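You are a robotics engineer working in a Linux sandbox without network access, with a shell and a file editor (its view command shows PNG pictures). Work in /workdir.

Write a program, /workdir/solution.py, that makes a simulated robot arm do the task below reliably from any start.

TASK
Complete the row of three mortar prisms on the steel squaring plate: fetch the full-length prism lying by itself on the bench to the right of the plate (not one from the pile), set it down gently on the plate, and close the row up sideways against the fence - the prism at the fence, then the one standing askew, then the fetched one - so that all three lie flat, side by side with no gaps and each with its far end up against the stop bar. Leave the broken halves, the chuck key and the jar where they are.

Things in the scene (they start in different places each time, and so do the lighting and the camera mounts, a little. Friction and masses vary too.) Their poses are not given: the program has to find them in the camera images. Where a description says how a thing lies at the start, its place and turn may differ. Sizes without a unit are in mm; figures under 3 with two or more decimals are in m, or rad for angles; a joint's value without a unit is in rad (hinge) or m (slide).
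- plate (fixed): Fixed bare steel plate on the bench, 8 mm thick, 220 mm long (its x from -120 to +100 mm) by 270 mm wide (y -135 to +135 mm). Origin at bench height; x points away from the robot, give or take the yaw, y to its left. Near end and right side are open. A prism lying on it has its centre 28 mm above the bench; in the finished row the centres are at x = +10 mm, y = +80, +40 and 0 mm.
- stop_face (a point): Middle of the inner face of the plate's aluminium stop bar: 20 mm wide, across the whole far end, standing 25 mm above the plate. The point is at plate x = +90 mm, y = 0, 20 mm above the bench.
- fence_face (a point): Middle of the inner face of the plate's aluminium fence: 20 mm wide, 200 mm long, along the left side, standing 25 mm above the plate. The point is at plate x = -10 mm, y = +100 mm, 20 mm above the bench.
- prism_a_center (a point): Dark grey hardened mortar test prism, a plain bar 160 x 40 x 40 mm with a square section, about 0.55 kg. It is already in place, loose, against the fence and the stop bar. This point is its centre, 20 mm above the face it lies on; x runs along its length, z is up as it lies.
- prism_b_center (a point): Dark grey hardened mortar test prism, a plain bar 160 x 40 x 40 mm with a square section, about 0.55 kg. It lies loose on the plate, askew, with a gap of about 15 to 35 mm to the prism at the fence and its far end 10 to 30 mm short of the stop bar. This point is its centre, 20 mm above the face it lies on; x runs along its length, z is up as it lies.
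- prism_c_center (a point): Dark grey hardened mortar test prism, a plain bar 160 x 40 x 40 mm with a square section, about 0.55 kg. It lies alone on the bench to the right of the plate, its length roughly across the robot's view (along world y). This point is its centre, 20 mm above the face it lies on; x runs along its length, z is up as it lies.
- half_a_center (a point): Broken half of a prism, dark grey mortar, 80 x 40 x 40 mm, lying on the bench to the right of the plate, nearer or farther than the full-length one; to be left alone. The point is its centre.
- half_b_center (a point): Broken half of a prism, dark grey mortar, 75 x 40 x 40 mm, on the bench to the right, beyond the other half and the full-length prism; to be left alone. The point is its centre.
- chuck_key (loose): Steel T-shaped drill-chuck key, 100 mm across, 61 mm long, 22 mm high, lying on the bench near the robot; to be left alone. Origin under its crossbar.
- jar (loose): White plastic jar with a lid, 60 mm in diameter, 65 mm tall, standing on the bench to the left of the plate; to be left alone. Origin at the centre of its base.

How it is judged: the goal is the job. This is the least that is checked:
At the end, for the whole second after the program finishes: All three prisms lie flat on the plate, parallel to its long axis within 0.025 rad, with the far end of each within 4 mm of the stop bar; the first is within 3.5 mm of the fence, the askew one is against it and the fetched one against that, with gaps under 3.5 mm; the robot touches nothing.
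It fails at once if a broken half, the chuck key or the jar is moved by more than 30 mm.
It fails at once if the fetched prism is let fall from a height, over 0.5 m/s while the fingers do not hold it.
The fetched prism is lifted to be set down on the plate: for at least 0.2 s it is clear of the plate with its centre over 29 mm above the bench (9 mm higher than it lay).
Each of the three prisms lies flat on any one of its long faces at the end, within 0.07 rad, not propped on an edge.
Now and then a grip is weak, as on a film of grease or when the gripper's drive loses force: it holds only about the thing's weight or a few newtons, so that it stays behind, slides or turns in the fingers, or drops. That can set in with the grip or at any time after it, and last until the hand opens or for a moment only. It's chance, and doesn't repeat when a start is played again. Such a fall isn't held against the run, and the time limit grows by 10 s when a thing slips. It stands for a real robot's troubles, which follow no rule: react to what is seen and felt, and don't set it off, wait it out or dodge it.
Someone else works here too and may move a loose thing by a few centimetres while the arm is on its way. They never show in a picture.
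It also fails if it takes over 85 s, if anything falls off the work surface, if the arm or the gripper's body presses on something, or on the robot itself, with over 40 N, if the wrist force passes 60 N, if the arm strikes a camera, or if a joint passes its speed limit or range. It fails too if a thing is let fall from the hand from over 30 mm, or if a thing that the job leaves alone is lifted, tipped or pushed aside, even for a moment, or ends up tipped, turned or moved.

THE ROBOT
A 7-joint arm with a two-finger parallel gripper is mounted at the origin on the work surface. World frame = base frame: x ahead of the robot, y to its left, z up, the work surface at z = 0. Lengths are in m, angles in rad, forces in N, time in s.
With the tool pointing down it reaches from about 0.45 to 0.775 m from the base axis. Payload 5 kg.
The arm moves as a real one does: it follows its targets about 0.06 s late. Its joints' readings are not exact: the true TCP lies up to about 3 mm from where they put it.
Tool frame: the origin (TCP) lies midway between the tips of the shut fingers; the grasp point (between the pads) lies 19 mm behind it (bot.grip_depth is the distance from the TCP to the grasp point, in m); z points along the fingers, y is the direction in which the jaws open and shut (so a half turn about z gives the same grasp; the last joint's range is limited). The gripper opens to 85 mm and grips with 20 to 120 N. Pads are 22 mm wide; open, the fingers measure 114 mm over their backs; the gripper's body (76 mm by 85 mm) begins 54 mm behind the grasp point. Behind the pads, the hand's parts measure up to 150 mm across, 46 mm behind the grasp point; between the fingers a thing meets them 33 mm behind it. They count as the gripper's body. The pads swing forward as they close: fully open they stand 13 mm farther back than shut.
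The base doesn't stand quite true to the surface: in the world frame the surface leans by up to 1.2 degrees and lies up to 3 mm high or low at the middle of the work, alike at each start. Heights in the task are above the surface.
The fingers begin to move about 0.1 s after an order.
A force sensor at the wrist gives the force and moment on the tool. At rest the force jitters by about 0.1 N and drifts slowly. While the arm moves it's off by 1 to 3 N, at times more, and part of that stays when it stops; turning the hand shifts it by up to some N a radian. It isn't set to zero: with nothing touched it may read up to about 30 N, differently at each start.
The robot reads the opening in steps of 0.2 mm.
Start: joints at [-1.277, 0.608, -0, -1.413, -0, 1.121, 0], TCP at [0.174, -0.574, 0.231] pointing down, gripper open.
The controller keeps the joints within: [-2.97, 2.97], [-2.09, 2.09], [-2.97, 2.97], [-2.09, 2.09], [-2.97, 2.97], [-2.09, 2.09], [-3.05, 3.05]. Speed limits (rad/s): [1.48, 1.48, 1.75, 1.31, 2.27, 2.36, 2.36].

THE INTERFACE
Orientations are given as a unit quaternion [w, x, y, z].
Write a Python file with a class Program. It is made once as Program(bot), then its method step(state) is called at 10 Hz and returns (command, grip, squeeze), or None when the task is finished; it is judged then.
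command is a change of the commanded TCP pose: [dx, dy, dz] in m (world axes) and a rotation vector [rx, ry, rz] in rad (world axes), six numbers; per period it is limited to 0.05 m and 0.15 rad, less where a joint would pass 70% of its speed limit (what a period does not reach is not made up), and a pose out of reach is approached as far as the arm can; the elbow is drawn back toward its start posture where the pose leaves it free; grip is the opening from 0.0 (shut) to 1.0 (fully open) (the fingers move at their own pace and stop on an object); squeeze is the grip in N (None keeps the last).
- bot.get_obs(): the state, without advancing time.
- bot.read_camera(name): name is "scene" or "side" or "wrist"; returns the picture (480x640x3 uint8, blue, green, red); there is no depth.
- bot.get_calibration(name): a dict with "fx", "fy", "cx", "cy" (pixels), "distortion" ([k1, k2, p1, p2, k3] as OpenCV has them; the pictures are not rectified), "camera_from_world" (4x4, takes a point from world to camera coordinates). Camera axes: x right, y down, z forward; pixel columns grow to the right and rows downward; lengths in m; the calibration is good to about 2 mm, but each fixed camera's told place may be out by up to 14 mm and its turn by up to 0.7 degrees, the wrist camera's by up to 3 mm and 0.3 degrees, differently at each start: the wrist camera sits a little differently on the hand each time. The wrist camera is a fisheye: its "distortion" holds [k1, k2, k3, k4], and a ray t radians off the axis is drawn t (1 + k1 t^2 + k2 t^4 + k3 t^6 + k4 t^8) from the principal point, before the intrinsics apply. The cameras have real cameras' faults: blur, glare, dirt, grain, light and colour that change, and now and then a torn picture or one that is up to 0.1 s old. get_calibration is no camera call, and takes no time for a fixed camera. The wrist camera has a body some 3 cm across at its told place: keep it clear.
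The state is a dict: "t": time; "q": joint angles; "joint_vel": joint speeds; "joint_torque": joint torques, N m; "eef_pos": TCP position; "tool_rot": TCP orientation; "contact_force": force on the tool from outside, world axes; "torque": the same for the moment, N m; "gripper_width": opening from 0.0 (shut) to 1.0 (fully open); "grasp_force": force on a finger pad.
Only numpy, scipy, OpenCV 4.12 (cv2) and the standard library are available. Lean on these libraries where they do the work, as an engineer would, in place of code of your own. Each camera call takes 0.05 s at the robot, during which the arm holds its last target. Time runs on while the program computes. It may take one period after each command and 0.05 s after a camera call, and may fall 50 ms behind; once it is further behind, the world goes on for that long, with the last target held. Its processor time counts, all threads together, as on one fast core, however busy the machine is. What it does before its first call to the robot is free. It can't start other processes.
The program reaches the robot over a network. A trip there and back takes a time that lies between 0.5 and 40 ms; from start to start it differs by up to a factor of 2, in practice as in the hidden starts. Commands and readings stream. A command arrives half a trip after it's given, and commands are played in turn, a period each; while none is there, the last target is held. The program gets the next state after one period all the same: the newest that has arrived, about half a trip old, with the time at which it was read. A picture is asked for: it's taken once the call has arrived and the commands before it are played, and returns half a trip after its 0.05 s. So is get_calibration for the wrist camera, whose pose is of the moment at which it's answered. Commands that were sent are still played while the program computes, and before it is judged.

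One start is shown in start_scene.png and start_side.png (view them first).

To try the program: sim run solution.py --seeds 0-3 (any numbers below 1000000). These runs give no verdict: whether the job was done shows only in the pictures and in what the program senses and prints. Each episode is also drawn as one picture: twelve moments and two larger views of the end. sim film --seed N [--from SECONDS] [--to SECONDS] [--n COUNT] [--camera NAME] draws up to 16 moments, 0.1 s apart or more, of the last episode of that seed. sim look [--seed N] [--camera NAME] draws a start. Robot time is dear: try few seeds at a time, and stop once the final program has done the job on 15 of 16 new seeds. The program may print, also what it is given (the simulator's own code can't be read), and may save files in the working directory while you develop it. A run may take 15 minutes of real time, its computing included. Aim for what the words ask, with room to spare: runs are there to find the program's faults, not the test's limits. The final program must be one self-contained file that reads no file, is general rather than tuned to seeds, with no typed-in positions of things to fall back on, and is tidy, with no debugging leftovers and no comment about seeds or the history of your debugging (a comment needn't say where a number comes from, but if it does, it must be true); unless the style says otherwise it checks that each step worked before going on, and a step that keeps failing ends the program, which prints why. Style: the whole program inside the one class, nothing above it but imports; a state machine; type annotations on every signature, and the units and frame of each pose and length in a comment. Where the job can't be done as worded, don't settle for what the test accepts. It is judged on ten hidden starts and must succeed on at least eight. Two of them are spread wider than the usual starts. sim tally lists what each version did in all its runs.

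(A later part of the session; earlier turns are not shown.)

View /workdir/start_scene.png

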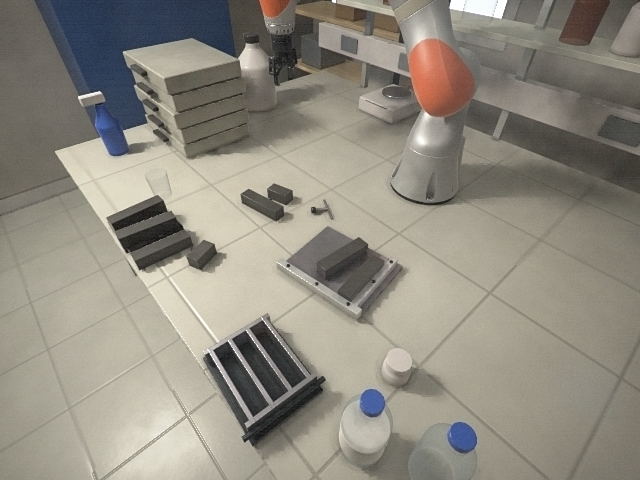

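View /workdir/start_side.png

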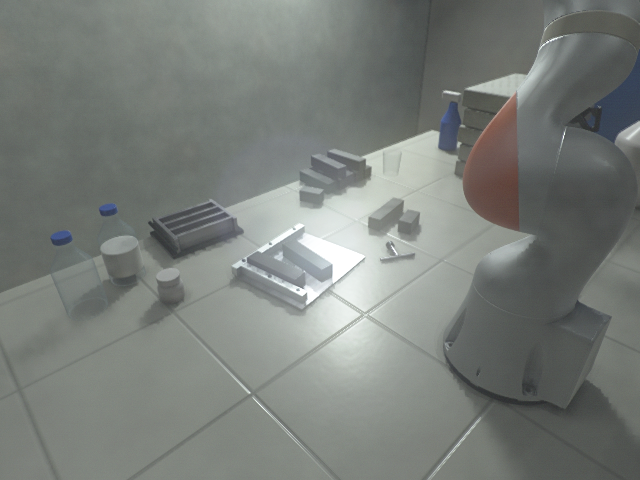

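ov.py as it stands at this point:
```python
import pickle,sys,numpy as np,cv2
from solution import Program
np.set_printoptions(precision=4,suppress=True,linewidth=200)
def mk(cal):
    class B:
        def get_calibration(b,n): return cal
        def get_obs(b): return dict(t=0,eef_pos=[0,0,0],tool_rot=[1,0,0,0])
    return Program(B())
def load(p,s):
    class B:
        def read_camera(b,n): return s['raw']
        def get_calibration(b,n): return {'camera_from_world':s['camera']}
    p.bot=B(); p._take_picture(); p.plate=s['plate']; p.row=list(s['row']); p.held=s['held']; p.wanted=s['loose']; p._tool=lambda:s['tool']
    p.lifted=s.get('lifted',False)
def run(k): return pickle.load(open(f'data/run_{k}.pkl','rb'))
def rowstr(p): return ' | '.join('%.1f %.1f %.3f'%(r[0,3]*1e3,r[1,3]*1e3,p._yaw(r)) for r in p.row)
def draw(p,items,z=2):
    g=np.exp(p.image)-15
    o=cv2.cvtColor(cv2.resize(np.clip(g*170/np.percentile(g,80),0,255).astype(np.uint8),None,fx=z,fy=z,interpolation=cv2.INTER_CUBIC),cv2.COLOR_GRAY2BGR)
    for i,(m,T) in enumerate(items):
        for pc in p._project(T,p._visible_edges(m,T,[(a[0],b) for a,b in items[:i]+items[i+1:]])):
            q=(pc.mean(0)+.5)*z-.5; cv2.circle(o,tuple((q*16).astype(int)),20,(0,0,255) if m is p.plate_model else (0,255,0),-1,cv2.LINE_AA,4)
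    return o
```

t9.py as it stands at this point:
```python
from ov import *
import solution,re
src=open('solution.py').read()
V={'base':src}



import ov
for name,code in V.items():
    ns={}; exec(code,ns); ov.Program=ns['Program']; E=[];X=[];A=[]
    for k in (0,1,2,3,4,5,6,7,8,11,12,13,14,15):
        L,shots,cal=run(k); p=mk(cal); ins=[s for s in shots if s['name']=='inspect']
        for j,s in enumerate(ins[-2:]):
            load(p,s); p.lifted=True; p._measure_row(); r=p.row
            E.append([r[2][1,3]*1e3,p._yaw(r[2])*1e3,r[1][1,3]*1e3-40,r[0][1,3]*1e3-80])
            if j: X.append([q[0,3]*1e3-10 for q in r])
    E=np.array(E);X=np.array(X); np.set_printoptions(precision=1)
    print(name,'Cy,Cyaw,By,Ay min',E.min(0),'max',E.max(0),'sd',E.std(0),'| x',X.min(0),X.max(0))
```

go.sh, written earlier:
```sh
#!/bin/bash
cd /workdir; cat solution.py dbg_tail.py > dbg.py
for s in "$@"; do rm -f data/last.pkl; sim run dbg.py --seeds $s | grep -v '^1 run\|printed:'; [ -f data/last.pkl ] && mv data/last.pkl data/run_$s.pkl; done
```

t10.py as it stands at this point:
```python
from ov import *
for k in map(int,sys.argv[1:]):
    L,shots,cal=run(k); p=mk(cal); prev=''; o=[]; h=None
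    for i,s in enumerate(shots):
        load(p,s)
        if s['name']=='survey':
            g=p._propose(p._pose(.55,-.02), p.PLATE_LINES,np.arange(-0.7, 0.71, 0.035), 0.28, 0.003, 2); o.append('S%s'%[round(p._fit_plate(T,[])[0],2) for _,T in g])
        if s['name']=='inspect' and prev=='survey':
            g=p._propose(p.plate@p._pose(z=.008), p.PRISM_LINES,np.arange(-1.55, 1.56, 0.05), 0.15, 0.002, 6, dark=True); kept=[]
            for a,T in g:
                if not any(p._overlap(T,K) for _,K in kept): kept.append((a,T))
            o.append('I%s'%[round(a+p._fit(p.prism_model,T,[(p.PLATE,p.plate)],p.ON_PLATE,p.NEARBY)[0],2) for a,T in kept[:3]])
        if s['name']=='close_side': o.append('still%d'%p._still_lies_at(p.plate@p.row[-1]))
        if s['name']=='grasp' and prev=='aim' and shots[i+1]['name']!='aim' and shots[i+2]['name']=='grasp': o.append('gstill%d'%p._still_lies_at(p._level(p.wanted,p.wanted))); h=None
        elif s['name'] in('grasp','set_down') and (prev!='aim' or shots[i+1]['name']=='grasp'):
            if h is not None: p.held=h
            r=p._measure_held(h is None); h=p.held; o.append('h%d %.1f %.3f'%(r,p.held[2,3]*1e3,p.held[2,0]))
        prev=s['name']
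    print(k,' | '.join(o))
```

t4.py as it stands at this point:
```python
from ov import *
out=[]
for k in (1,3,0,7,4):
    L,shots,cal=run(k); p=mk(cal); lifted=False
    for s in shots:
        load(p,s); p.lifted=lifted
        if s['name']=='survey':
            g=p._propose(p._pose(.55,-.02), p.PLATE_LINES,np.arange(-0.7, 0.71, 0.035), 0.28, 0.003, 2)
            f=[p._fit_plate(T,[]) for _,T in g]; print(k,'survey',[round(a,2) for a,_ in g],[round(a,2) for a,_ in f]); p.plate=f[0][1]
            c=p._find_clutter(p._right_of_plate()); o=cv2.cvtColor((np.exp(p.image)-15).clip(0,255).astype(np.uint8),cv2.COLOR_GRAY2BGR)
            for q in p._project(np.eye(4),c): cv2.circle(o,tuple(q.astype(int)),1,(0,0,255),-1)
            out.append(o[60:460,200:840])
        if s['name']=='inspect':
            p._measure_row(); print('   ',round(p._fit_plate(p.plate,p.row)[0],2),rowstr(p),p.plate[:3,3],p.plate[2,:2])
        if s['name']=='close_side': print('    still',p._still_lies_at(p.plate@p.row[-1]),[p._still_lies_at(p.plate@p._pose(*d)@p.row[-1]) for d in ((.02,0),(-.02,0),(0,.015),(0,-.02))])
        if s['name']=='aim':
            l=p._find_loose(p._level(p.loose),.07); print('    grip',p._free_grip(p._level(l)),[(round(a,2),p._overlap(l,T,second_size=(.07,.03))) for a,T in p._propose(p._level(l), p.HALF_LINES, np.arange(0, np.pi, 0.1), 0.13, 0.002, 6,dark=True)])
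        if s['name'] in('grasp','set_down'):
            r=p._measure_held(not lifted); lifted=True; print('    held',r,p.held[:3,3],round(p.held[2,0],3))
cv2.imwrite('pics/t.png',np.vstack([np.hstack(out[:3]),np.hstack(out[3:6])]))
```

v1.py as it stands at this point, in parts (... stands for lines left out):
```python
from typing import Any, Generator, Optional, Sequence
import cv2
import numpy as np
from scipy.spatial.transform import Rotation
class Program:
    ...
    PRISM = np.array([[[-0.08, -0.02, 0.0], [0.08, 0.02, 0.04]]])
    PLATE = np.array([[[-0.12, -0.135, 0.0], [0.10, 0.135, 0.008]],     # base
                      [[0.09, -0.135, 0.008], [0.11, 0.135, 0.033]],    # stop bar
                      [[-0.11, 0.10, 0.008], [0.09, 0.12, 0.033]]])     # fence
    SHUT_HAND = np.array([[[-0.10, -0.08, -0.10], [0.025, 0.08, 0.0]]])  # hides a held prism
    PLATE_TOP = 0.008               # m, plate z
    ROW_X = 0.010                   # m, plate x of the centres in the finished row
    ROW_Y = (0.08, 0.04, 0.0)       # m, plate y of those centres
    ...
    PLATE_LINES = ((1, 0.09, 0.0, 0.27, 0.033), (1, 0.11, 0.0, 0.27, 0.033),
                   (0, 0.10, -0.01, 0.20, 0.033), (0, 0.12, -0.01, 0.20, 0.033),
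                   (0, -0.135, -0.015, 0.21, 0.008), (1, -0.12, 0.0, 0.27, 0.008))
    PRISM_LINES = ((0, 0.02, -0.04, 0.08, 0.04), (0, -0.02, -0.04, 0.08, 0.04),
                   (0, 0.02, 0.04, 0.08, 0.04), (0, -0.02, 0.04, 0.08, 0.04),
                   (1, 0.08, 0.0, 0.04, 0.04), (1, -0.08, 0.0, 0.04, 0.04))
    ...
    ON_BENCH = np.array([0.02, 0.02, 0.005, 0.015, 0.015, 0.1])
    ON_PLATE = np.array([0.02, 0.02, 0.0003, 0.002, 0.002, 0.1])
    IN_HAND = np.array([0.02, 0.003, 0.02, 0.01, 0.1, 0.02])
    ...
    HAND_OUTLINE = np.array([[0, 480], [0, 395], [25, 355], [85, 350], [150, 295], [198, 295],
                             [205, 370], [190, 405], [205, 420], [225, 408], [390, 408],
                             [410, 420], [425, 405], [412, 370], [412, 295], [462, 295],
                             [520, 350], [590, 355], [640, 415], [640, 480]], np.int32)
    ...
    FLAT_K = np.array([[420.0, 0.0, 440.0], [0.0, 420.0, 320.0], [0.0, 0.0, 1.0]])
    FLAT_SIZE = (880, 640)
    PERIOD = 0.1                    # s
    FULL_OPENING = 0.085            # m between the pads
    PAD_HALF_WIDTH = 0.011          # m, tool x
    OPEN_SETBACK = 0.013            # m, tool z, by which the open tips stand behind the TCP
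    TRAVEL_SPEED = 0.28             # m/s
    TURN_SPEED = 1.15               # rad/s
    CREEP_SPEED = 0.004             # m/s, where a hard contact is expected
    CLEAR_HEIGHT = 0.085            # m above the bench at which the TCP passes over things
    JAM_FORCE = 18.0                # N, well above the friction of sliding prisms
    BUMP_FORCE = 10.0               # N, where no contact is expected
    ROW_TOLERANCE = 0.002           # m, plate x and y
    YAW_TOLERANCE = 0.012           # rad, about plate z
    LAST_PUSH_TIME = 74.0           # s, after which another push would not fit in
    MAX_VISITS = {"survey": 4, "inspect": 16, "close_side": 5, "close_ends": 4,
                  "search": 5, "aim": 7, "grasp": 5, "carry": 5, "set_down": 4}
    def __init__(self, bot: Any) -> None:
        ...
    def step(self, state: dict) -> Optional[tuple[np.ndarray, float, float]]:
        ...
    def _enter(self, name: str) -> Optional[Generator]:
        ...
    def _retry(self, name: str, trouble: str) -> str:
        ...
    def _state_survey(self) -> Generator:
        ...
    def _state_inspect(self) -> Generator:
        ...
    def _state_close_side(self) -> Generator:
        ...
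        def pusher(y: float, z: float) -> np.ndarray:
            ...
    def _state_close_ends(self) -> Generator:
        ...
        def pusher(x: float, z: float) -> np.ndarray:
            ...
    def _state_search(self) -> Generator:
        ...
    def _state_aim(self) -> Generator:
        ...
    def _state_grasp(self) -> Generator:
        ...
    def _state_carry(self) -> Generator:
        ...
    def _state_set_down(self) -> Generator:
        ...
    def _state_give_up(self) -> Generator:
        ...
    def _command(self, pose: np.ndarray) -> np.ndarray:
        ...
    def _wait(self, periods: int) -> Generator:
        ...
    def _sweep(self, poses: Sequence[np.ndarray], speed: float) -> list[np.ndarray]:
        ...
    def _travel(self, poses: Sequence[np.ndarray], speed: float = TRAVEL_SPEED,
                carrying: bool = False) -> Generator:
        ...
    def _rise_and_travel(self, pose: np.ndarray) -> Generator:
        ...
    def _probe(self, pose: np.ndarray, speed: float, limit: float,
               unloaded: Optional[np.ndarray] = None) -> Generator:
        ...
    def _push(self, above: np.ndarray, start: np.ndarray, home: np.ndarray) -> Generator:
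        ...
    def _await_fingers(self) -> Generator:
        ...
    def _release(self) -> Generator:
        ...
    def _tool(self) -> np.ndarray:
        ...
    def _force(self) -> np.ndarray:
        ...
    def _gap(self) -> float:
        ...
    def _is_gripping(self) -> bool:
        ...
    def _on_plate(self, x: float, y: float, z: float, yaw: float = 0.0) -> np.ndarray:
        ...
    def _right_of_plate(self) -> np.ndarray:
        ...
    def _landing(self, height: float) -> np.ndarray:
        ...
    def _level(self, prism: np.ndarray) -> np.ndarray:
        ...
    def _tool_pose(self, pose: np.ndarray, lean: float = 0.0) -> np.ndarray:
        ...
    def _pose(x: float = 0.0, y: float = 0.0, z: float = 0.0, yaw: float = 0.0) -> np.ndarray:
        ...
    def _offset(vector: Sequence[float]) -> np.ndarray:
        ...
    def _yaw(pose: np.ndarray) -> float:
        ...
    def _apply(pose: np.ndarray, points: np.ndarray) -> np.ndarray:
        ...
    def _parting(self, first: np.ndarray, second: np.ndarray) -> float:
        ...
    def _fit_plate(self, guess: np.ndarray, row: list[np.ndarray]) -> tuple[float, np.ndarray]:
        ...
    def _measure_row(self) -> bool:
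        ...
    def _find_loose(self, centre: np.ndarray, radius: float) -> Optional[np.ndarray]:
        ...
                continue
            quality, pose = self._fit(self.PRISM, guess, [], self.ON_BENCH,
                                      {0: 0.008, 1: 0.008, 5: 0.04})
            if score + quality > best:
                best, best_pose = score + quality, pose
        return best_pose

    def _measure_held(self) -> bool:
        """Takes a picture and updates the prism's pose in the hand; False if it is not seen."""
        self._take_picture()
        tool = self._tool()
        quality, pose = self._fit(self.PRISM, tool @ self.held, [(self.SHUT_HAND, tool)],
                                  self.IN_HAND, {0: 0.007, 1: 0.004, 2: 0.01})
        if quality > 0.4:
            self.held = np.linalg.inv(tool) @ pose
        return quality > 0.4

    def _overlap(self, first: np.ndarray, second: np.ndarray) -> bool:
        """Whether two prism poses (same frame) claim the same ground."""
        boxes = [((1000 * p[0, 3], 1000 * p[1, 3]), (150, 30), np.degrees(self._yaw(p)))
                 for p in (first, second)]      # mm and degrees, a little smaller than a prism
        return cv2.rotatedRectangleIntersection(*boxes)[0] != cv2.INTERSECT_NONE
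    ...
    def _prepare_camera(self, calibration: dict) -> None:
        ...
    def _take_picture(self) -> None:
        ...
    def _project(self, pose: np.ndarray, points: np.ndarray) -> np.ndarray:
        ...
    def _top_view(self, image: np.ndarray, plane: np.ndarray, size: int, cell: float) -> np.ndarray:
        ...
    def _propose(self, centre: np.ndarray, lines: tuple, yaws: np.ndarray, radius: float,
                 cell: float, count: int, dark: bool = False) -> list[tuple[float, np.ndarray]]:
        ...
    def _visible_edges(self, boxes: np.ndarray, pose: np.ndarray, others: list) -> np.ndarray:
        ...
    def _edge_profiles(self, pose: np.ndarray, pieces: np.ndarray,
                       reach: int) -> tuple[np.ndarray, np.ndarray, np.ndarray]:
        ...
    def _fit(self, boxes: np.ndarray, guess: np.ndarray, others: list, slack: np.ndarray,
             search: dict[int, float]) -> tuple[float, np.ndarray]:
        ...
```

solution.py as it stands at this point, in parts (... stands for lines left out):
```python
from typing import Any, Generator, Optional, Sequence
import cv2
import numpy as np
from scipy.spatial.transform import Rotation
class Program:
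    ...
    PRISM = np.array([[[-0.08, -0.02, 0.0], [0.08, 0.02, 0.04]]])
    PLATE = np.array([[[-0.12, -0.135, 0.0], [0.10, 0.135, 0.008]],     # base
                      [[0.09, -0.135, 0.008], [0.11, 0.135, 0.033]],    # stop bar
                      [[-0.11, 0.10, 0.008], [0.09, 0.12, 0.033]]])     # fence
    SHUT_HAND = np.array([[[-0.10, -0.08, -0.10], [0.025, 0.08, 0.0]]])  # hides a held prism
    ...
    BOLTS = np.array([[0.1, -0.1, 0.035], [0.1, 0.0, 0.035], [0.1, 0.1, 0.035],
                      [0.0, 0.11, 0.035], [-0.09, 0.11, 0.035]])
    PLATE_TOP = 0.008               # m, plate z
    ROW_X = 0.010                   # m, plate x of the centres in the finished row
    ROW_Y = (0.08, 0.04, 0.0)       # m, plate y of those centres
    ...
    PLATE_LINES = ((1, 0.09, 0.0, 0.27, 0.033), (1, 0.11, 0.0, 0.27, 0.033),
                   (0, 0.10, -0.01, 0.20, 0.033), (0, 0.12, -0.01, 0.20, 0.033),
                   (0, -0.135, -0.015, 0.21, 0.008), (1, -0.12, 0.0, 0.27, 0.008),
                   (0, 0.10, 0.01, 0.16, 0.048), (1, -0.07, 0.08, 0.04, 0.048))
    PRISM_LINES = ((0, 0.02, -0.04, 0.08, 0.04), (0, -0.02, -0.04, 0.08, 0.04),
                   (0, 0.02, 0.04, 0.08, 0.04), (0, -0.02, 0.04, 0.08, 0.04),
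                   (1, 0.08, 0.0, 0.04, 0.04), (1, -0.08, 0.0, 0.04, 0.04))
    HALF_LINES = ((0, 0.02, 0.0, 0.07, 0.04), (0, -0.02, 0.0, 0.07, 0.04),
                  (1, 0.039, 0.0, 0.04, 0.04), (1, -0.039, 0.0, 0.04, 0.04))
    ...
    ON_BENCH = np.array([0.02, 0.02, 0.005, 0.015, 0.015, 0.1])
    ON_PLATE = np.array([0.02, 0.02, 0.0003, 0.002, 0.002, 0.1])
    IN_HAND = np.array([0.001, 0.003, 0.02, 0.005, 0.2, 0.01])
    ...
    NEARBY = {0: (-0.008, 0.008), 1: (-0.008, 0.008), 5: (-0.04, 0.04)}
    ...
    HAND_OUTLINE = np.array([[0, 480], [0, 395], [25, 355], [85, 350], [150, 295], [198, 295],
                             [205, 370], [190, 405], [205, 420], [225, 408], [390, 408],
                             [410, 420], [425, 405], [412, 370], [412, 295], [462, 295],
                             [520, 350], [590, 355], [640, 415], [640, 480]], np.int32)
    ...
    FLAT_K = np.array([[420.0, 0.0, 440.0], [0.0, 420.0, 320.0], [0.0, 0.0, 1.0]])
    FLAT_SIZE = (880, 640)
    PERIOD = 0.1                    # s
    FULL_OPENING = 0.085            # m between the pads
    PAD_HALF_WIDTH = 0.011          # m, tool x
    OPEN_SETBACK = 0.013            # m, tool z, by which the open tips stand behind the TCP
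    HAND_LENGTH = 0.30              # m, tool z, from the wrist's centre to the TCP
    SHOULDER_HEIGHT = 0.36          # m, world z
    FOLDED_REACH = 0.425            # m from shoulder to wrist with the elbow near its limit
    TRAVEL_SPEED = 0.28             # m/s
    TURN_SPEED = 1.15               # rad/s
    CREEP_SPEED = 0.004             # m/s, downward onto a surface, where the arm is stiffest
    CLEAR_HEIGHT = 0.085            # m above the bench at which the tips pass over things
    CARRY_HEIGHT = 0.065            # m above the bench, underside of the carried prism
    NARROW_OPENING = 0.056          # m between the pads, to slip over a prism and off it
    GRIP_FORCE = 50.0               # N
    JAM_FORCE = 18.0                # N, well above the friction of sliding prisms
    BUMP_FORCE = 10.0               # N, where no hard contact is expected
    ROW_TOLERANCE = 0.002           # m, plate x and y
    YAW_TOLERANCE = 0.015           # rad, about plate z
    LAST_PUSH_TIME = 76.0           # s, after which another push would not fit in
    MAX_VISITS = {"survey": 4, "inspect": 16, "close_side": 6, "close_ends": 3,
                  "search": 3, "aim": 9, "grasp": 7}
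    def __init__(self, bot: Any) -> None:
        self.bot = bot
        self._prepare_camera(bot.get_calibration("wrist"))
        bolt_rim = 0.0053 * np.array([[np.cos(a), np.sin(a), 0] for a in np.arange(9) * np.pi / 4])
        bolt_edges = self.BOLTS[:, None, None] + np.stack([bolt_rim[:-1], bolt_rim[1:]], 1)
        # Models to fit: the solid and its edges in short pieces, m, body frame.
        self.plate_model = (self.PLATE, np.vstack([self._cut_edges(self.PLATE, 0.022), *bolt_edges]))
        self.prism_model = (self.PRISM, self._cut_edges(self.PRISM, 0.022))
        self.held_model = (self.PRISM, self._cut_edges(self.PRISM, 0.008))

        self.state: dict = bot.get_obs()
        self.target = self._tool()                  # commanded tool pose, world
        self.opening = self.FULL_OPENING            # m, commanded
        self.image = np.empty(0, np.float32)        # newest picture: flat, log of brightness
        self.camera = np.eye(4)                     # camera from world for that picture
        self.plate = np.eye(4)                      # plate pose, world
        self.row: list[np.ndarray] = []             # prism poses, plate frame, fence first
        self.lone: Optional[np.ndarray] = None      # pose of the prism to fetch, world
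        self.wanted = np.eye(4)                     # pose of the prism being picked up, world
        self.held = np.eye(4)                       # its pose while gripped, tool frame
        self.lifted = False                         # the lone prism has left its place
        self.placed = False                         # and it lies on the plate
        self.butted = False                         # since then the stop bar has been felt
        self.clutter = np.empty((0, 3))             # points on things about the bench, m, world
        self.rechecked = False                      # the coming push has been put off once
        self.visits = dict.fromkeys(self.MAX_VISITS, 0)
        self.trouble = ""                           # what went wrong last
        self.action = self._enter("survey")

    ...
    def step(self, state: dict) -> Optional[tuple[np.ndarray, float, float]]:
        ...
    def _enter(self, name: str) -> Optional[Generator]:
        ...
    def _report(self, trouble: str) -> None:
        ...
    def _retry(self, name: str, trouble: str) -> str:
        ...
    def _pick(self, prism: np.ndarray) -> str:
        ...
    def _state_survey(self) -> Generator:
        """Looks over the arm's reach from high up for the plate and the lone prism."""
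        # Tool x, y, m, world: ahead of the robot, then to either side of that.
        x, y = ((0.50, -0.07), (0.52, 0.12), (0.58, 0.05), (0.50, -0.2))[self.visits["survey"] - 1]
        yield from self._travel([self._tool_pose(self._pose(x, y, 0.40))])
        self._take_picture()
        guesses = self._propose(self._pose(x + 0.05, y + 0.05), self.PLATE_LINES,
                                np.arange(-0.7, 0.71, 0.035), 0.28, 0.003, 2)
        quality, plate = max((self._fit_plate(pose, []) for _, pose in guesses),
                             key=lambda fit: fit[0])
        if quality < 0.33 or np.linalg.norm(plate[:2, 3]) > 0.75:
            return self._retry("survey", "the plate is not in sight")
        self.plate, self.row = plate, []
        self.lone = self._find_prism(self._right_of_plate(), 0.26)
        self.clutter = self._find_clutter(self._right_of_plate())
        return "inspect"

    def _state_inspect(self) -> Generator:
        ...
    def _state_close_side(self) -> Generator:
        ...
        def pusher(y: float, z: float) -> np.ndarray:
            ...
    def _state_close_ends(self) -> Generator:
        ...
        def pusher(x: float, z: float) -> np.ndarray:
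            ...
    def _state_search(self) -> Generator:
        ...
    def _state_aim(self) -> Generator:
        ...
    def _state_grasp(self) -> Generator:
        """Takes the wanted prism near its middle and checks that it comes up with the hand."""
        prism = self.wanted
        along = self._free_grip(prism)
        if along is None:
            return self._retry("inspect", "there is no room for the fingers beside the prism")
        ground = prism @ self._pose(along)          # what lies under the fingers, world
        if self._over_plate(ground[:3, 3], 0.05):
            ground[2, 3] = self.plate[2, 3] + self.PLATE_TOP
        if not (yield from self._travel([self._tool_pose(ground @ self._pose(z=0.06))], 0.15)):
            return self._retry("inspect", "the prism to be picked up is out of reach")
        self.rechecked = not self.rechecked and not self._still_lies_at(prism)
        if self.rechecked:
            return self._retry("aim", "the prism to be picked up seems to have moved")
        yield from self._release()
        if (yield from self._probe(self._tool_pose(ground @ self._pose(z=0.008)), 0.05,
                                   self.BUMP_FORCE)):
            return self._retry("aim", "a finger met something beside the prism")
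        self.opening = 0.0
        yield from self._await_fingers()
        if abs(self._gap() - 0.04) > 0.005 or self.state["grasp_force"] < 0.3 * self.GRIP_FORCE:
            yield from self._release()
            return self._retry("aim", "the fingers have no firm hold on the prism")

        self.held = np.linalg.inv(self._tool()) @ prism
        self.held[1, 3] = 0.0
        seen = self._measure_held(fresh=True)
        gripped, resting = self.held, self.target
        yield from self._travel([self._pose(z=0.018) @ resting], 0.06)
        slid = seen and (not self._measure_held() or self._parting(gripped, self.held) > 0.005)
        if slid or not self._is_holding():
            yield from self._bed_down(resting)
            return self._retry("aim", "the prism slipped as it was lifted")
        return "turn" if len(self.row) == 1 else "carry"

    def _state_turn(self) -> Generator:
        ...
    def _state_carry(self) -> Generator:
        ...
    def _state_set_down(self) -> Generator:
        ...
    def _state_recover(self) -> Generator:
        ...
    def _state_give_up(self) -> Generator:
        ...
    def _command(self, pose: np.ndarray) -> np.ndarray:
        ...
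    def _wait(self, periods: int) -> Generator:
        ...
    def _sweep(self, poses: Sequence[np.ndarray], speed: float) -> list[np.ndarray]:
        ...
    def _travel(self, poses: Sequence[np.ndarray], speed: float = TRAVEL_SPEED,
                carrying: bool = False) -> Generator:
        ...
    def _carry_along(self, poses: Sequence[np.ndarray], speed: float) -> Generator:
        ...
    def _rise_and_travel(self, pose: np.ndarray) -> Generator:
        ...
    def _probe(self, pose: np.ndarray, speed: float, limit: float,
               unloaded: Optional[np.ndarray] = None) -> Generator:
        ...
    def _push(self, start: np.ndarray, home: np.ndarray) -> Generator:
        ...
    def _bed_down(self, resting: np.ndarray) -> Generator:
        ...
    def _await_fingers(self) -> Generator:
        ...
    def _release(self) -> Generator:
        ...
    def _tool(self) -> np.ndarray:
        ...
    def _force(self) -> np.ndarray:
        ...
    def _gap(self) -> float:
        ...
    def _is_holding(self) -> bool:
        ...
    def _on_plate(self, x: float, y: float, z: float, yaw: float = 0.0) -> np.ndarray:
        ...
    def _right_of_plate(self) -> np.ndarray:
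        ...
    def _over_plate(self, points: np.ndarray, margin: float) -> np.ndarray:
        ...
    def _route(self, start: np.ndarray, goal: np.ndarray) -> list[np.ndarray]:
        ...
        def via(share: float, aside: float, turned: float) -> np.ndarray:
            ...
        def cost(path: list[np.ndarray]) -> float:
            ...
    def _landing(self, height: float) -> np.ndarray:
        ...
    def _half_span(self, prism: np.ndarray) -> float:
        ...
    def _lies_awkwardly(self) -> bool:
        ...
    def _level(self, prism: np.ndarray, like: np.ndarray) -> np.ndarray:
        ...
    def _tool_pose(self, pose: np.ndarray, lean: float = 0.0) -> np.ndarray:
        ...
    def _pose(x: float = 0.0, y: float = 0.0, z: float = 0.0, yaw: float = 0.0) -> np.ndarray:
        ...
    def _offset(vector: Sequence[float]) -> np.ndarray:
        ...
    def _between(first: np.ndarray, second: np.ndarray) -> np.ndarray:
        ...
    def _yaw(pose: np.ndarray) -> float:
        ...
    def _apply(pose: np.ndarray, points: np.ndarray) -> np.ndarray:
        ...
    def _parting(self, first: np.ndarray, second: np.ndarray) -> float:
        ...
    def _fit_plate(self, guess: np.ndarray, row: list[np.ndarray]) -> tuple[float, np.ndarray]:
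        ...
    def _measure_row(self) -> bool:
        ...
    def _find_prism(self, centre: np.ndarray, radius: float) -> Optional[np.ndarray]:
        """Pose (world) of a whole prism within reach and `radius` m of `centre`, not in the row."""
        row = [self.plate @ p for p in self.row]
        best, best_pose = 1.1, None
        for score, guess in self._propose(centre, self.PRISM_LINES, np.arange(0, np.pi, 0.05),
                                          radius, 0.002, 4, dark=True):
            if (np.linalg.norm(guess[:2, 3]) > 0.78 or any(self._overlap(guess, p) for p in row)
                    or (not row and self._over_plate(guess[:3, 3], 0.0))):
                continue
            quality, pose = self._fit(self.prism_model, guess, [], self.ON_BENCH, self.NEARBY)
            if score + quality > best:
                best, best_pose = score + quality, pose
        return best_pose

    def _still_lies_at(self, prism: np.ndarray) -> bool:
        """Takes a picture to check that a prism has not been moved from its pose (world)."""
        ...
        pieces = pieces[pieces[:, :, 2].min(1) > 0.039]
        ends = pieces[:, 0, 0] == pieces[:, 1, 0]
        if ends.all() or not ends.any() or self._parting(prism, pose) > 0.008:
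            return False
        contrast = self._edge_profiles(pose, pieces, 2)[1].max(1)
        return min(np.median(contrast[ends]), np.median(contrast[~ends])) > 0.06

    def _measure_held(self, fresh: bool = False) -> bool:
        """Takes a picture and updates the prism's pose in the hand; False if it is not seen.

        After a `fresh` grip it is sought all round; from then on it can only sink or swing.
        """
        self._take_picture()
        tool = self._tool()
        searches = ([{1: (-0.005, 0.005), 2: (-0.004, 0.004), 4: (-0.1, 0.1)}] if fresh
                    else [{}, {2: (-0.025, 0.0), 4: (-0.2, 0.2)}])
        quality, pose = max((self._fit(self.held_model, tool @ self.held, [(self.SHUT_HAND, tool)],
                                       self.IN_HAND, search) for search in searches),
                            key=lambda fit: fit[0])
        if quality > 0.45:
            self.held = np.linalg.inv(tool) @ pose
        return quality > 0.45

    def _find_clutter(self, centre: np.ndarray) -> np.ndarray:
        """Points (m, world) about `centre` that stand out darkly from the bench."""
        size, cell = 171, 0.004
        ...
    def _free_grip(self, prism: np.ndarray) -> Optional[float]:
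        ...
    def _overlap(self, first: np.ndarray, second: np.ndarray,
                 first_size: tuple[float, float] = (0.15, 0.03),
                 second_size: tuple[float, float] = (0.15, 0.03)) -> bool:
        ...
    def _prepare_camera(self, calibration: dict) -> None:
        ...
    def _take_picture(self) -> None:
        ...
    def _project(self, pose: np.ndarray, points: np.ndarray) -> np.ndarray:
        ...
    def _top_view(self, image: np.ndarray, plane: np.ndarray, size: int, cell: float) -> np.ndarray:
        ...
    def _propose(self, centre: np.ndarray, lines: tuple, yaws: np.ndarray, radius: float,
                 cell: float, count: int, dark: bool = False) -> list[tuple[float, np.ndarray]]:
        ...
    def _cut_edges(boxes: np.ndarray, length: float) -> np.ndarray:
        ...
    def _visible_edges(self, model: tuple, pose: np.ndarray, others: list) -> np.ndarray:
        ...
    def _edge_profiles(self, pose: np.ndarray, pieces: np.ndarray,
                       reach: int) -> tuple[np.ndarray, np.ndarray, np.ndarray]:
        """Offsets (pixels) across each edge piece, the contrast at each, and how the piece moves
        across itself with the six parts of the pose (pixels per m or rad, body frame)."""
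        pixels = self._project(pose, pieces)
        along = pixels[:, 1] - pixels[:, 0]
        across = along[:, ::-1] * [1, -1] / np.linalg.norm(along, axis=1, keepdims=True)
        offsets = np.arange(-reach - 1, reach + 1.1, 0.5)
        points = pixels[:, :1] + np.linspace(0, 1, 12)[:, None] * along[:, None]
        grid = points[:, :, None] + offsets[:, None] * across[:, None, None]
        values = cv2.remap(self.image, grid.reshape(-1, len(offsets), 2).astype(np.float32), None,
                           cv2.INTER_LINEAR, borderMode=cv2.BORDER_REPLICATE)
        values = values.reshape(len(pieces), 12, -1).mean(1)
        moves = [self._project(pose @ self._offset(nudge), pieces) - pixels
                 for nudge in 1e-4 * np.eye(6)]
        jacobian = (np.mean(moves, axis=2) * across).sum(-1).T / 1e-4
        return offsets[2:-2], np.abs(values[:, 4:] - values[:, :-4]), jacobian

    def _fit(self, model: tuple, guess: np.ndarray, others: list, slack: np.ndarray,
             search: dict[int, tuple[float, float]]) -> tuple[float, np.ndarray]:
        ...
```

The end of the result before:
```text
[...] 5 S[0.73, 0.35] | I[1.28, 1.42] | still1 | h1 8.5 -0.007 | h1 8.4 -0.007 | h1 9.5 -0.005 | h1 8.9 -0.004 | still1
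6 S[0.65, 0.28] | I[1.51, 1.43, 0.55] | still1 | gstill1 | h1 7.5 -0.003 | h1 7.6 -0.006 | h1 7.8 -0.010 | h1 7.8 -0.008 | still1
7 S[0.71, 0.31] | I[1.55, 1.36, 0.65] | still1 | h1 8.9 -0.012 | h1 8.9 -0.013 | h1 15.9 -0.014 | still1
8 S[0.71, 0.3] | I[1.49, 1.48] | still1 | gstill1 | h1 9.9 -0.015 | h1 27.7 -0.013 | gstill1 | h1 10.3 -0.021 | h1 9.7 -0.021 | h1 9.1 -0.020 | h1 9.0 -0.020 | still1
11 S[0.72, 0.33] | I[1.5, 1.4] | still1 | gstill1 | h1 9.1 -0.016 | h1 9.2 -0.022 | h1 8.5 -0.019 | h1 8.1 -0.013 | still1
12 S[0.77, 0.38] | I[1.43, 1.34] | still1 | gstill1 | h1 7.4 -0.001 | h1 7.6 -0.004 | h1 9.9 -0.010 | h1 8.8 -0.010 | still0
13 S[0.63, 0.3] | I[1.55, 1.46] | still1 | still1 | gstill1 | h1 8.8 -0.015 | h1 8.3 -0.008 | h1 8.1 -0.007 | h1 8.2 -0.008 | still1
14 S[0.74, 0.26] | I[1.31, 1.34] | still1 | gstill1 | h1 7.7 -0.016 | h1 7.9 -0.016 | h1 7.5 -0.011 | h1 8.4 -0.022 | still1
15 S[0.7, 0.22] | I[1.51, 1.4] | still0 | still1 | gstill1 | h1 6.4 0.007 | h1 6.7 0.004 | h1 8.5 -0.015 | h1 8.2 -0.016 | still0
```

```bash
cd /workdir; sed -i 's/quality < 0.33 or/quality < 0.45 or/' solution.py; ./go.sh 10 15 | cut -c1-230
```

```text
seed 10: ran (52.95 s, 2.08 s of it while the program computed)
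  peaks (forces smoothed over 0.04 s; joint_speed as a share of its limit): {'wrist_N': 23.39, 'joint_speed': 0.53}
    [0.0 survey] [2.8 inspect]    row 9.3 79.5 -0.004 | -36.1 -39.6 -1.170  plate [ 0.6073  0.046  -0.0042] -0.169
    [5.0 aim] [6.9 grasp] grip at 0.0    held True [0.82] [-0.     -0.0016  0.0088] pitch -0.008 gap 39.2 gf 52
       held True [0.84, 0.84] [-0.     -0.0015  0.0087] pitch -0.006 gap 39.2 gf 51
    [11.1 turn] [13.7 set_down]    held True [0.85, 0.85] [ 0.0001 -0.0017  0.0093] pitch -0.011 gap 39.2 gf 51
       touch, 6.0 to go [17.3 inspect]    row 9.4 79.5 -0.003 | 1.5 8.8 0.003  plate [ 0.6073  0.0457 -0.0047] -0.169
    [18.8 aim] [20.9 grasp] grip at 0.0    held True [0.84] [-0.     -0.0018  0.0082] pitch -0.016 gap 39.3 gf 51
       held True [0.86, 0.86] [-0.0003 -0.0016  0.0079] pitch -0.009 gap 39.2 gf 51
    [25.1 carry] [28.3 set_down]    held True [0.79, 0.79] [-0.0003 -0.0019  0.0075] pitch -0.008 gap 39.2 gf 51
       held True [0.85, 0.85] [-0.0002 -0.0019  0.0081] pitch -0.010 gap 39.2 gf 51
       touch, 6.8 to go [32.8 inspect]    row 9.5 79.5 -0.003 | 1.4 8.9 0.004 | 1.9 -62.9 0.005  plate [ 0.6072  0.0456 -0.0046] -0.169
    [34.6 close_side]    jam at -1.4 [42.5 inspect]    row 9.3 80.3 -0.002 | 1.4 40.5 -0.005 | 1.6 0.3 -0.003  plate [ 0.6074  0.045  -0.0046] -0.169
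    [44.8 close_ends]    jam at -0.5 [49.8 inspect]    row 9.5 80.4 -0.003 | 10.1 40.3 -0.007 | 9.9 -0.2 -0.007  plate [ 0.6073  0.0456 -0.0045] -0.169
    Done: the row is seen 0.2 mm open, 0.007 rad out of line and 0.5 mm short of the stop bar
    [51.3 end] 
seed 10 drawn, picture: /workdir/pics/film_26_10.png
seed 15: ran (54.12 s, 2.1 s of it while the program computed)
  peaks (forces smoothed over 0.04 s; joint_speed as a share of its limit): {'wrist_N': 22.33, 'joint_speed': 0.53}
    [0.0 survey] [2.8 inspect]    row 9.2 79.4 -0.004 | -19.9 -35.9 1.259  plate [ 0.5954  0.1205 -0.0019] -0.222
    [5.2 aim] [7.1 grasp] grip at 0.0    held True [0.78] [-0.0003 -0.0025  0.0081] pitch 0.018 gap 39.2 gf 52
       held True [0.79, 0.79] [-0.0001 -0.0025  0.008 ] pitch 0.015 gap 39.2 gf 51
    [11.4 turn] [14.0 set_down]    held True [0.76, 0.76] [-0.     -0.0026  0.0089] pitch 0.005 gap 39.2 gf 51
       touch, 5.9 to go [17.7 inspect]    row 9.1 79.4 -0.004 | 0.2 9.0 0.001  plate [ 0.5953  0.12   -0.0021] -0.223
    [19.4 aim] [21.8 grasp] grip at 0.0    held True [0.67] [ 0.001   0.0005 -0.0081] pitch 0.023 gap 39.3 gf 50
       held True [0.65, 0.65] [ 0.0015  0.0004 -0.0071] pitch 0.008 gap 39.2 gf 51
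    [26.0 carry] [29.5 set_down]    held True [0.44, 0.74] [ 0.0024 -0.0023  0.0045] pitch 0.001 gap 39.2 gf 51
       held True [0.76, 0.76] [ 0.0028 -0.0024  0.0051] pitch -0.012 gap 39.2 gf 51
       touch, 6.5 to go [34.0 inspect]    row 9.3 79.4 -0.004 | 0.1 9.1 0.001 | 0.3 -62.2 -0.005  plate [ 0.5953  0.1201 -0.002 ] -0.222
    [35.8 close_side]    jam at -2.1 [43.6 inspect]    row 9.0 80.3 -0.004 | 0.2 39.9 -0.004 | 0.1 0.2 -0.001  plate [ 0.5955  0.1194 -0.0021] -0.223
    [45.9 close_ends]    jam at -0.4 [51.0 inspect]    row 9.2 80.2 -0.002 | 9.9 39.7 -0.003 | 9.8 -0.4 -0.005  plate [ 0.5953  0.12   -0.002 ] -0.223
    Done: the row is seen 0.4 mm open, 0.005 rad out of line and 0.8 mm short of the stop bar
    [52.5 end] 
seed 15 drawn, picture: /workdir/pics/film_27_15.png
```

```bash
cd /workdir; cat > t11.py <<'E'
from ov import *
L,shots,cal=run(15); p=mk(cal); out=[]
for s in shots:
    if 19<s['t']<30:
        load(p,s); print(s['t'],s['name'],s['held'][:3,3],[(round(q,2),T[:3,3]) for _,q,T in s['fits']], s['tool'][:3,3])
        T=max(s['fits'],key=lambda f:f[1])[2]
        out.append(draw(p,[(p.held_model,T)],1)[80:560,120:760])
cv2.imwrite('pics/t.png',np.vstack([np.hstack(out[:2]),np.hstack(out[2:4])]))
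E
python3 t11.py
```

View /workdir/pics/t.png

```text
19.3667 inspect [-0.     -0.0026  0.0089] [(0.64, array([ 0.5953,  0.12  , -0.0021])), (0.64, array([ 0.5953,  0.12  , -0.0021])), (0.7, array([0.6218, 0.1954, 0.0056])), (0.69, array([0.5976, 0.1287, 0.0059])), (0.64, array([ 0.5953,  0.12  , -0.0021])), (0.64, array([ 0.5953,  0.12  , -0.0021])), (0.72, array([0.6218, 0.1954, 0.0056])), (0.73, array([0.5975, 0.1288, 0.0059]))] [0.5727 0.1564 0.2181]
21.7667 aim [-0.     -0.0026  0.0089] [(0.64, array([ 0.371 , -0.2324, -0.0035])), (0.34, array([ 0.3244, -0.2796, -0.0034])), (0.53, array([ 0.3782, -0.3016, -0.0037])), (0.4, array([ 0.3657, -0.1827, -0.0036]))] [ 0.3665 -0.2174  0.1066]
22.9083 grasp [-0.     -0.0026  0.0089] [(0.76, array([ 0.3708, -0.2351, -0.0015]))] [ 0.371  -0.2324  0.0565]
25.0083 grasp [-0.0001  0.      0.0081] [(0.67, array([ 0.3707, -0.2335,  0.0127]))] [ 0.3712 -0.2324  0.0046]
26.0 grasp [ 0.001   0.0005 -0.0081] [(0.65, array([ 0.3707, -0.2339,  0.0295])), (0.65, array([ 0.3707, -0.2339,  0.0295]))] [ 0.371  -0.2323  0.0224]
29.4833 set_down [ 0.0015  0.0004 -0.0071] [(0.44, array([0.5816, 0.0586, 0.0608])), (0.74, array([0.5828, 0.061 , 0.0512]))] [0.5799 0.0593 0.0557]
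```

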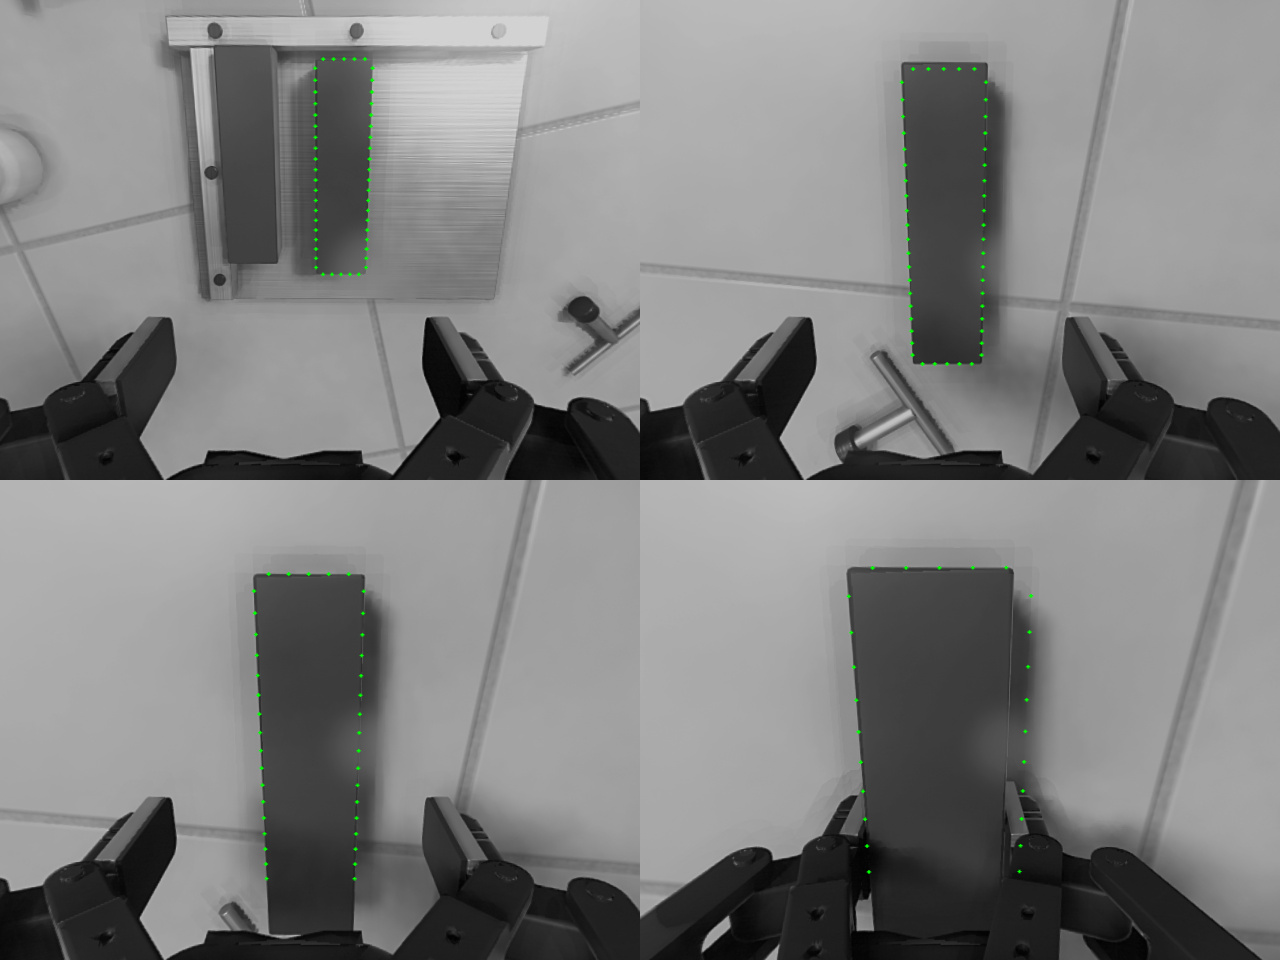

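```bash
cd /workdir; python3 - <<'E'
exec(open('ed.py').read())
rep("offsets = np.arange(-reach - 1, reach + 1.1, 0.5)","offsets = np.arange(-reach - 7, reach + 7.1, 0.5)")
rep("        return offsets[2:-2], np.abs(values[:, 4:] - values[:, :-4]), jacobian","""        slope = values[:, 4:] - values[:, :-4]
        sharp = np.abs(slope - cv2.blur(slope, (25, 1)))    # a shadow's soft edge cancels out
        return offsets[14:-14], sharp[:, 12:-12], jacobian""")
rep("[{1: (-0.005, 0.005), 2: (-0.004, 0.004), 4: (-0.1, 0.1)}]","[{0: (-0.005, 0.005), 1: (-0.005, 0.005), 2: (-0.003, 0.003)}]")
rep("""        if quality > 0.45:
            self.held = np.linalg.inv(tool) @ pose
        return quality > 0.45
""","""        held = np.linalg.inv(tool) @ pose
        seen = quality > 0.45 and held[2, 3] > self.GRIP_HEIGHT - 0.004
        if seen:
            self.held = held
        return seen
""")
rep("ground @ self._pose(z=0.008)","ground @ self._pose(z=self.GRIP_HEIGHT)")
rep("    NARROW_OPENING =","    GRIP_HEIGHT = 0.008             # m, the TCP above the underside of a gripped prism\n    NARROW_OPENING =")
rep("""            if score + quality > best:
                best, best_pose = score + quality, pose
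        return best_pose""","""            if score + quality > best:
                best, best_pose = score + quality, pose
        if best_pose is None:
            return None
        return self._fit(self.prism_model, best_pose, [], self.ON_BENCH,
                         {0: (-0.004, 0.004), 1: (-0.002, 0.002), 2: (-0.005, 0.005)})[1]""")
save()
t=open('t10.py').read()
t=t.replace("        if s['name']=='close_side'","""        if s['name']=='aim':
            if len(p.row)==2 and any(p._overlap(p.plate@r,p.wanted) for r in p.row): p.row.pop()
            T=p._find_prism(p._level(p.wanted,p.wanted),.07); o.append('aim dz %.1f'%((T[2,3]-p.plate[2,3])*1e3))
        if s['name']=='close_side'""").replace("'h%d %.1f %.3f'%(r,","'h%d q%.2f %.1f %.3f'%(r,max(Q),").replace("r=p._measure_held(","Q.clear(); r=p._measure_held(").replace("o=[];","o=[]; Q=[]; f0=p._fit; p._fit=lambda *a,f0=f0,Q=Q:(lambda r:(Q.append(r[0]),r)[1])(f0(*a));")
open('t10.py','w').write(t)
E
sed -i 's/8,11,12/8,10,11,12/' t9.py; python3 t9.py; python3 t10.py 0 1 2 3 4 5 6 7 8 10 11 12 13 14 15
```

```text
base Cy,Cyaw,By,Ay min [-0.5 -9.1 -0.4 -0.3] max [0.9 0.2 0.9 0.7] sd [0.3 2.2 0.4 0.2] | x [-1.2 -0.4 -0.2] [0.7 1.1 1.1]
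0 S[0.54, 0.33] | S[0.62, 0.28] | I[1.42, 1.14, 0.53] | still1 | aim dz 1.4 | h1 q0.82 8.3 -0.009 | h1 q0.82 8.4 -0.010 | h1 q0.76 8.2 -0.009 | h1 q0.79 8.3 -0.010 | still1
1 S[0.68, 0.32] | I[1.46, 1.24] | aim dz 2.2 | h1 q0.82 8.4 -0.009 | h1 q0.84 8.3 -0.010 | h1 q0.71 8.5 -0.009 | h1 q0.77 8.3 -0.007
2 S[0.61, 0.39] | I[1.31, 1.34] | still1 | aim dz 2.4 | aim dz 2.2 | aim dz 1.9 | h1 q0.79 8.8 -0.014 | h1 q0.83 8.4 -0.011 | h1 q0.70 7.8 -0.007 | h1 q0.67 7.2 -0.002 | still1
3 S[0.74, 0.4] | I[1.29, 1.41] | still1 | aim dz -1.7 | aim dz -0.5 | h1 q0.83 8.1 -0.007 | h1 q0.83 8.2 -0.006 | h1 q0.75 7.5 -0.005 | still1
4 S[0.71, 0.35] | I[1.49, 1.44] | still1 | aim dz 2.1 | h1 q0.81 7.8 0.013 | h1 q0.83 7.5 0.006 | h1 q0.79 7.8 0.002 | h1 q0.83 8.3 -0.021 | still1
5 S[0.72, 0.36] | I[1.32, 1.4] | still1 | aim dz 1.1 | aim dz 1.2 | h1 q0.83 9.1 -0.013 | h1 q0.85 9.0 -0.014 | h1 q0.69 9.7 -0.012 | h1 q0.71 9.3 -0.012 | still1
6 S[0.62, 0.27] | I[1.49, 1.38, 0.67] | still1 | aim dz 2.4 | gstill1 | h1 q0.79 7.6 -0.005 | h1 q0.81 7.7 -0.007 | h1 q0.85 7.9 -0.010 | h1 q0.84 7.9 -0.009 | still1
7 S[0.71, 0.31] | I[1.5, 1.38, 0.61] | still1 | aim dz 0.2 | h1 q0.79 9.0 -0.012 | h1 q0.81 9.1 -0.012 | h1 q0.74 16.0 -0.014 | still1
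8 S[0.69, 0.31] | I[1.47, 1.46] | still1 | aim dz 1.8 | aim dz 2.0 | gstill1 | h1 q0.80 11.0 -0.033 | h1 q0.81 27.7 -0.015 | aim dz 2.1 | gstill1 | h1 q0.80 10.3 -0.021 | h1 q0.82 9.9 -0.021 | h1 q0.82 9.1 -0.019 | h1 q0.83 9.1 -0.019 | still1
10 S[0.71, 0.3] | I[1.31, 1.45] | aim dz 6.4 | gstill1 | h1 q0.79 9.3 -0.013 | h1 q0.82 9.2 -0.012 | h1 q0.84 9.5 -0.015 | aim dz 0.7 | gstill1 | h1 q0.83 8.4 -0.016 | h1 q0.83 8.4 -0.016 | h1 q0.77 8.2 -0.017 | h1 q0.83 8.5 -0.017 | still1
11 S[0.71, 0.27] | I[1.44, 1.35] | still1 | aim dz 1.0 | gstill1 | h1 q0.79 9.2 -0.018 | h1 q0.81 9.6 -0.026 | h1 q0.81 8.6 -0.019 | h1 q0.83 8.4 -0.016 | still1
12 S[0.76, 0.35] | I[1.43, 1.33] | still1 | aim dz 1.2 | gstill1 | h1 q0.83 7.7 -0.003 | h1 q0.83 7.8 -0.006 | h1 q0.76 9.1 -0.015 | h1 q0.78 8.8 -0.014 | still0
13 S[0.63, 0.33] | I[1.52, 1.46] | still1 | still1 | aim dz 2.6 | aim dz 2.0 | gstill1 | h1 q0.85 9.1 -0.018 | h1 q0.86 8.8 -0.016 | h1 q0.81 8.8 -0.017 | h1 q0.82 8.8 -0.017 | still1
14 S[0.71, 0.34] | I[1.24, 1.35] | still1 | aim dz 1.1 | gstill1 | h1 q0.82 7.8 -0.018 | h1 q0.82 7.8 -0.016 | h1 q0.71 8.0 -0.017 | h1 q0.73 8.3 -0.017 | still1
15 S[0.68, 0.28] | I[1.46, 1.3] | aim dz 7.7 | gstill1 | h1 q0.76 8.8 0.006 | h1 q0.77 8.8 0.005 | h1 q0.75 9.6 -0.004 | aim dz 1.5 | gstill1 | h0 q0.78 8.1 0.000 | h1 q0.58 6.1 0.066 | h1 q0.69 5.0 0.040 | h0 q0.74 5.0 0.040 | still1
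```

```bash
cd /workdir; python3 - <<'E'
exec(open('ed.py').read())
block("    def _measure_held","        quality, pose = max((self._fit(self.held_model",'''    def _measure_held(self) -> bool:
        """Takes a picture and updates the prism's pose in the hand; False if it is not seen.

        At first it is sought all round its expected seat; once seen it can only sink or swing.
        """
        self._take_picture()
        tool = self._tool()
        searches = [{} if self.sighted else {0: (-0.005, 0.005), 1: (-0.005, 0.005), 2: (-0.004, 0.004)},
                    {2: (-0.025, 0.0), 4: (-0.2, 0.2)}]
''')
rep("self.GRIP_HEIGHT - 0.004","self.GRIP_HEIGHT - 0.006")
rep("            self.held = held\n","            self.held, self.sighted = held, True\n")
rep("        seen = self._measure_held(fresh=True)","        self.sighted = False\n        seen = self._measure_held()")
rep("        self.lifted = False ","        self.sighted = False                        # the camera has seen it there\n        self.lifted = False ")
save()
E
sed -i "s/r=p._measure_held(h is None)/p.sighted=h is not None; r=p._measure_held()/" t10.py; python3 t10.py 15 8 7 5
cat > emu_tail.py <<'E'

_P2=Program
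class Program(_P2):
    once=True
    def _state_set_down(s):
        if s.once and len(s.row)==2:
            s.once=False
            at=lambda z: s._on_plate(-0.02,-0.15,z,0.9)@np.linalg.inv(s.held)
            yield from s._travel([at(0.065)],0.2); yield from s._travel([at(0.014)],0.1)
            yield from s._probe(at(-0.004),0.004,8.0)
            yield from s._release(); s._take_picture()
            return "recover"
        return (yield from super()._state_set_down())
E
cat solution.py dbg_tail.py emu_tail.py > emu.py; sim run emu.py --seeds 14 | cut -c1-230; mv data/last.pkl data/run_914.pkl
```

```text
15 S[0.68, 0.28] | I[1.46, 1.3] | aim dz 7.7 | gstill1 | h1 q0.76 8.8 0.006 | h1 q0.77 8.8 0.005 | h1 q0.75 9.6 -0.004 | aim dz 1.5 | gstill1 | h1 q0.78 2.4 0.031 | h1 q0.78 3.4 0.015 | h1 q0.69 3.7 0.009 | h1 q0.75 4.7 -0.005 | still1
8 S[0.69, 0.31] | I[1.47, 1.46] | still1 | aim dz 1.8 | aim dz 2.0 | gstill1 | h1 q0.81 10.4 -0.015 | h1 q0.81 27.6 -0.014 | aim dz 2.1 | gstill1 | h1 q0.80 10.3 -0.021 | h1 q0.82 9.9 -0.021 | h1 q0.82 9.1 -0.019 | h1 q0.83 9.1 -0.019 | still1
7 S[0.71, 0.31] | I[1.5, 1.38, 0.61] | still1 | aim dz 0.2 | h1 q0.79 9.0 -0.011 | h1 q0.81 9.1 -0.012 | h1 q0.74 16.0 -0.014 | still1
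5 S[0.72, 0.36] | I[1.32, 1.4] | still1 | aim dz 1.1 | aim dz 1.2 | h1 q0.83 9.1 -0.013 | h1 q0.85 9.0 -0.014 | h1 q0.69 9.7 -0.012 | h1 q0.71 9.3 -0.012 | still1
seed 14: ran (62.36 s, 2.3 s of it while the program computed)
  peaks (forces smoothed over 0.04 s; joint_speed as a share of its limit): {'wrist_N': 25.16, 'joint_speed': 0.6}
  printed:
    [0.0 survey] [2.8 inspect]    row 9.1 83.9 0.004 | -22.9 -4.2 -0.064  plate [ 0.5305  0.1548 -0.003 ] 0.185
    [5.2 close_side]    jam at 1.2 [13.0 inspect]    row 9.3 79.8 -0.004 | -24.4 40.2 0.000  plate [ 0.5308  0.1536 -0.0032] 0.185
    [15.3 aim] [17.8 grasp] grip at 0.0    held True [0.78, 0.74] [0.0006 0.0007 0.0093] pitch -0.003 gap 39.2 gf 51
       held True [0.8, 0.8] [0.001  0.0007 0.0097] pitch -0.011 gap 39.2 gf 51
    [22.1 carry] [25.4 set_down]    touch, 10.9 to go [30.1 recover] 30.6 s: the prism has dropped
    [30.6 aim] [31.4 grasp] grip at 0.0    held True [0.73, 0.72] [-0.0006  0.0011  0.0096] pitch -0.014 gap 39.3 gf 50
       held True [0.75, 0.75] [-0.0007  0.001   0.0092] pitch -0.010 gap 39.3 gf 51
    [35.4 carry] [37.8 set_down]    held True [0.75, 0.76] [-0.0007  0.0009  0.0071] pitch -0.012 gap 39.3 gf 51
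       held True [0.71, 0.71] [-0.0007  0.0007  0.0065] pitch -0.012 gap 39.3 gf 51
       touch, 12.6 to go    touch, 9.5 to go [42.1 inspect]    row 9.4 79.9 -0.004 | -24.4 40.2 0.002 | 2.7 -32.0 0.008  plate [ 0.5307  0.154  -0.0033] 0.185
    [43.6 close_side]    jam at 1.8 [50.8 inspect]    row 9.6 79.8 -0.004 | -24.3 39.9 -0.003 | 2.7 0.1 -0.004  plate [ 0.5308  0.1536 -0.0032] 0.184
    [53.1 close_ends]    jam at -0.3 [59.2 inspect]    row 9.4 79.9 -0.005 | 9.6 39.8 -0.002 | 10.2 -0.0 -0.002  plate [ 0.5306  0.1541 -0.0032] 0.185
    Done: the row is seen 0.0 mm open, 0.002 rad out of line and 0.6 mm short of the stop bar
    [60.7 end] 
seed 14 drawn, picture: /workdir/pics/film_28_14.png
1 run
```

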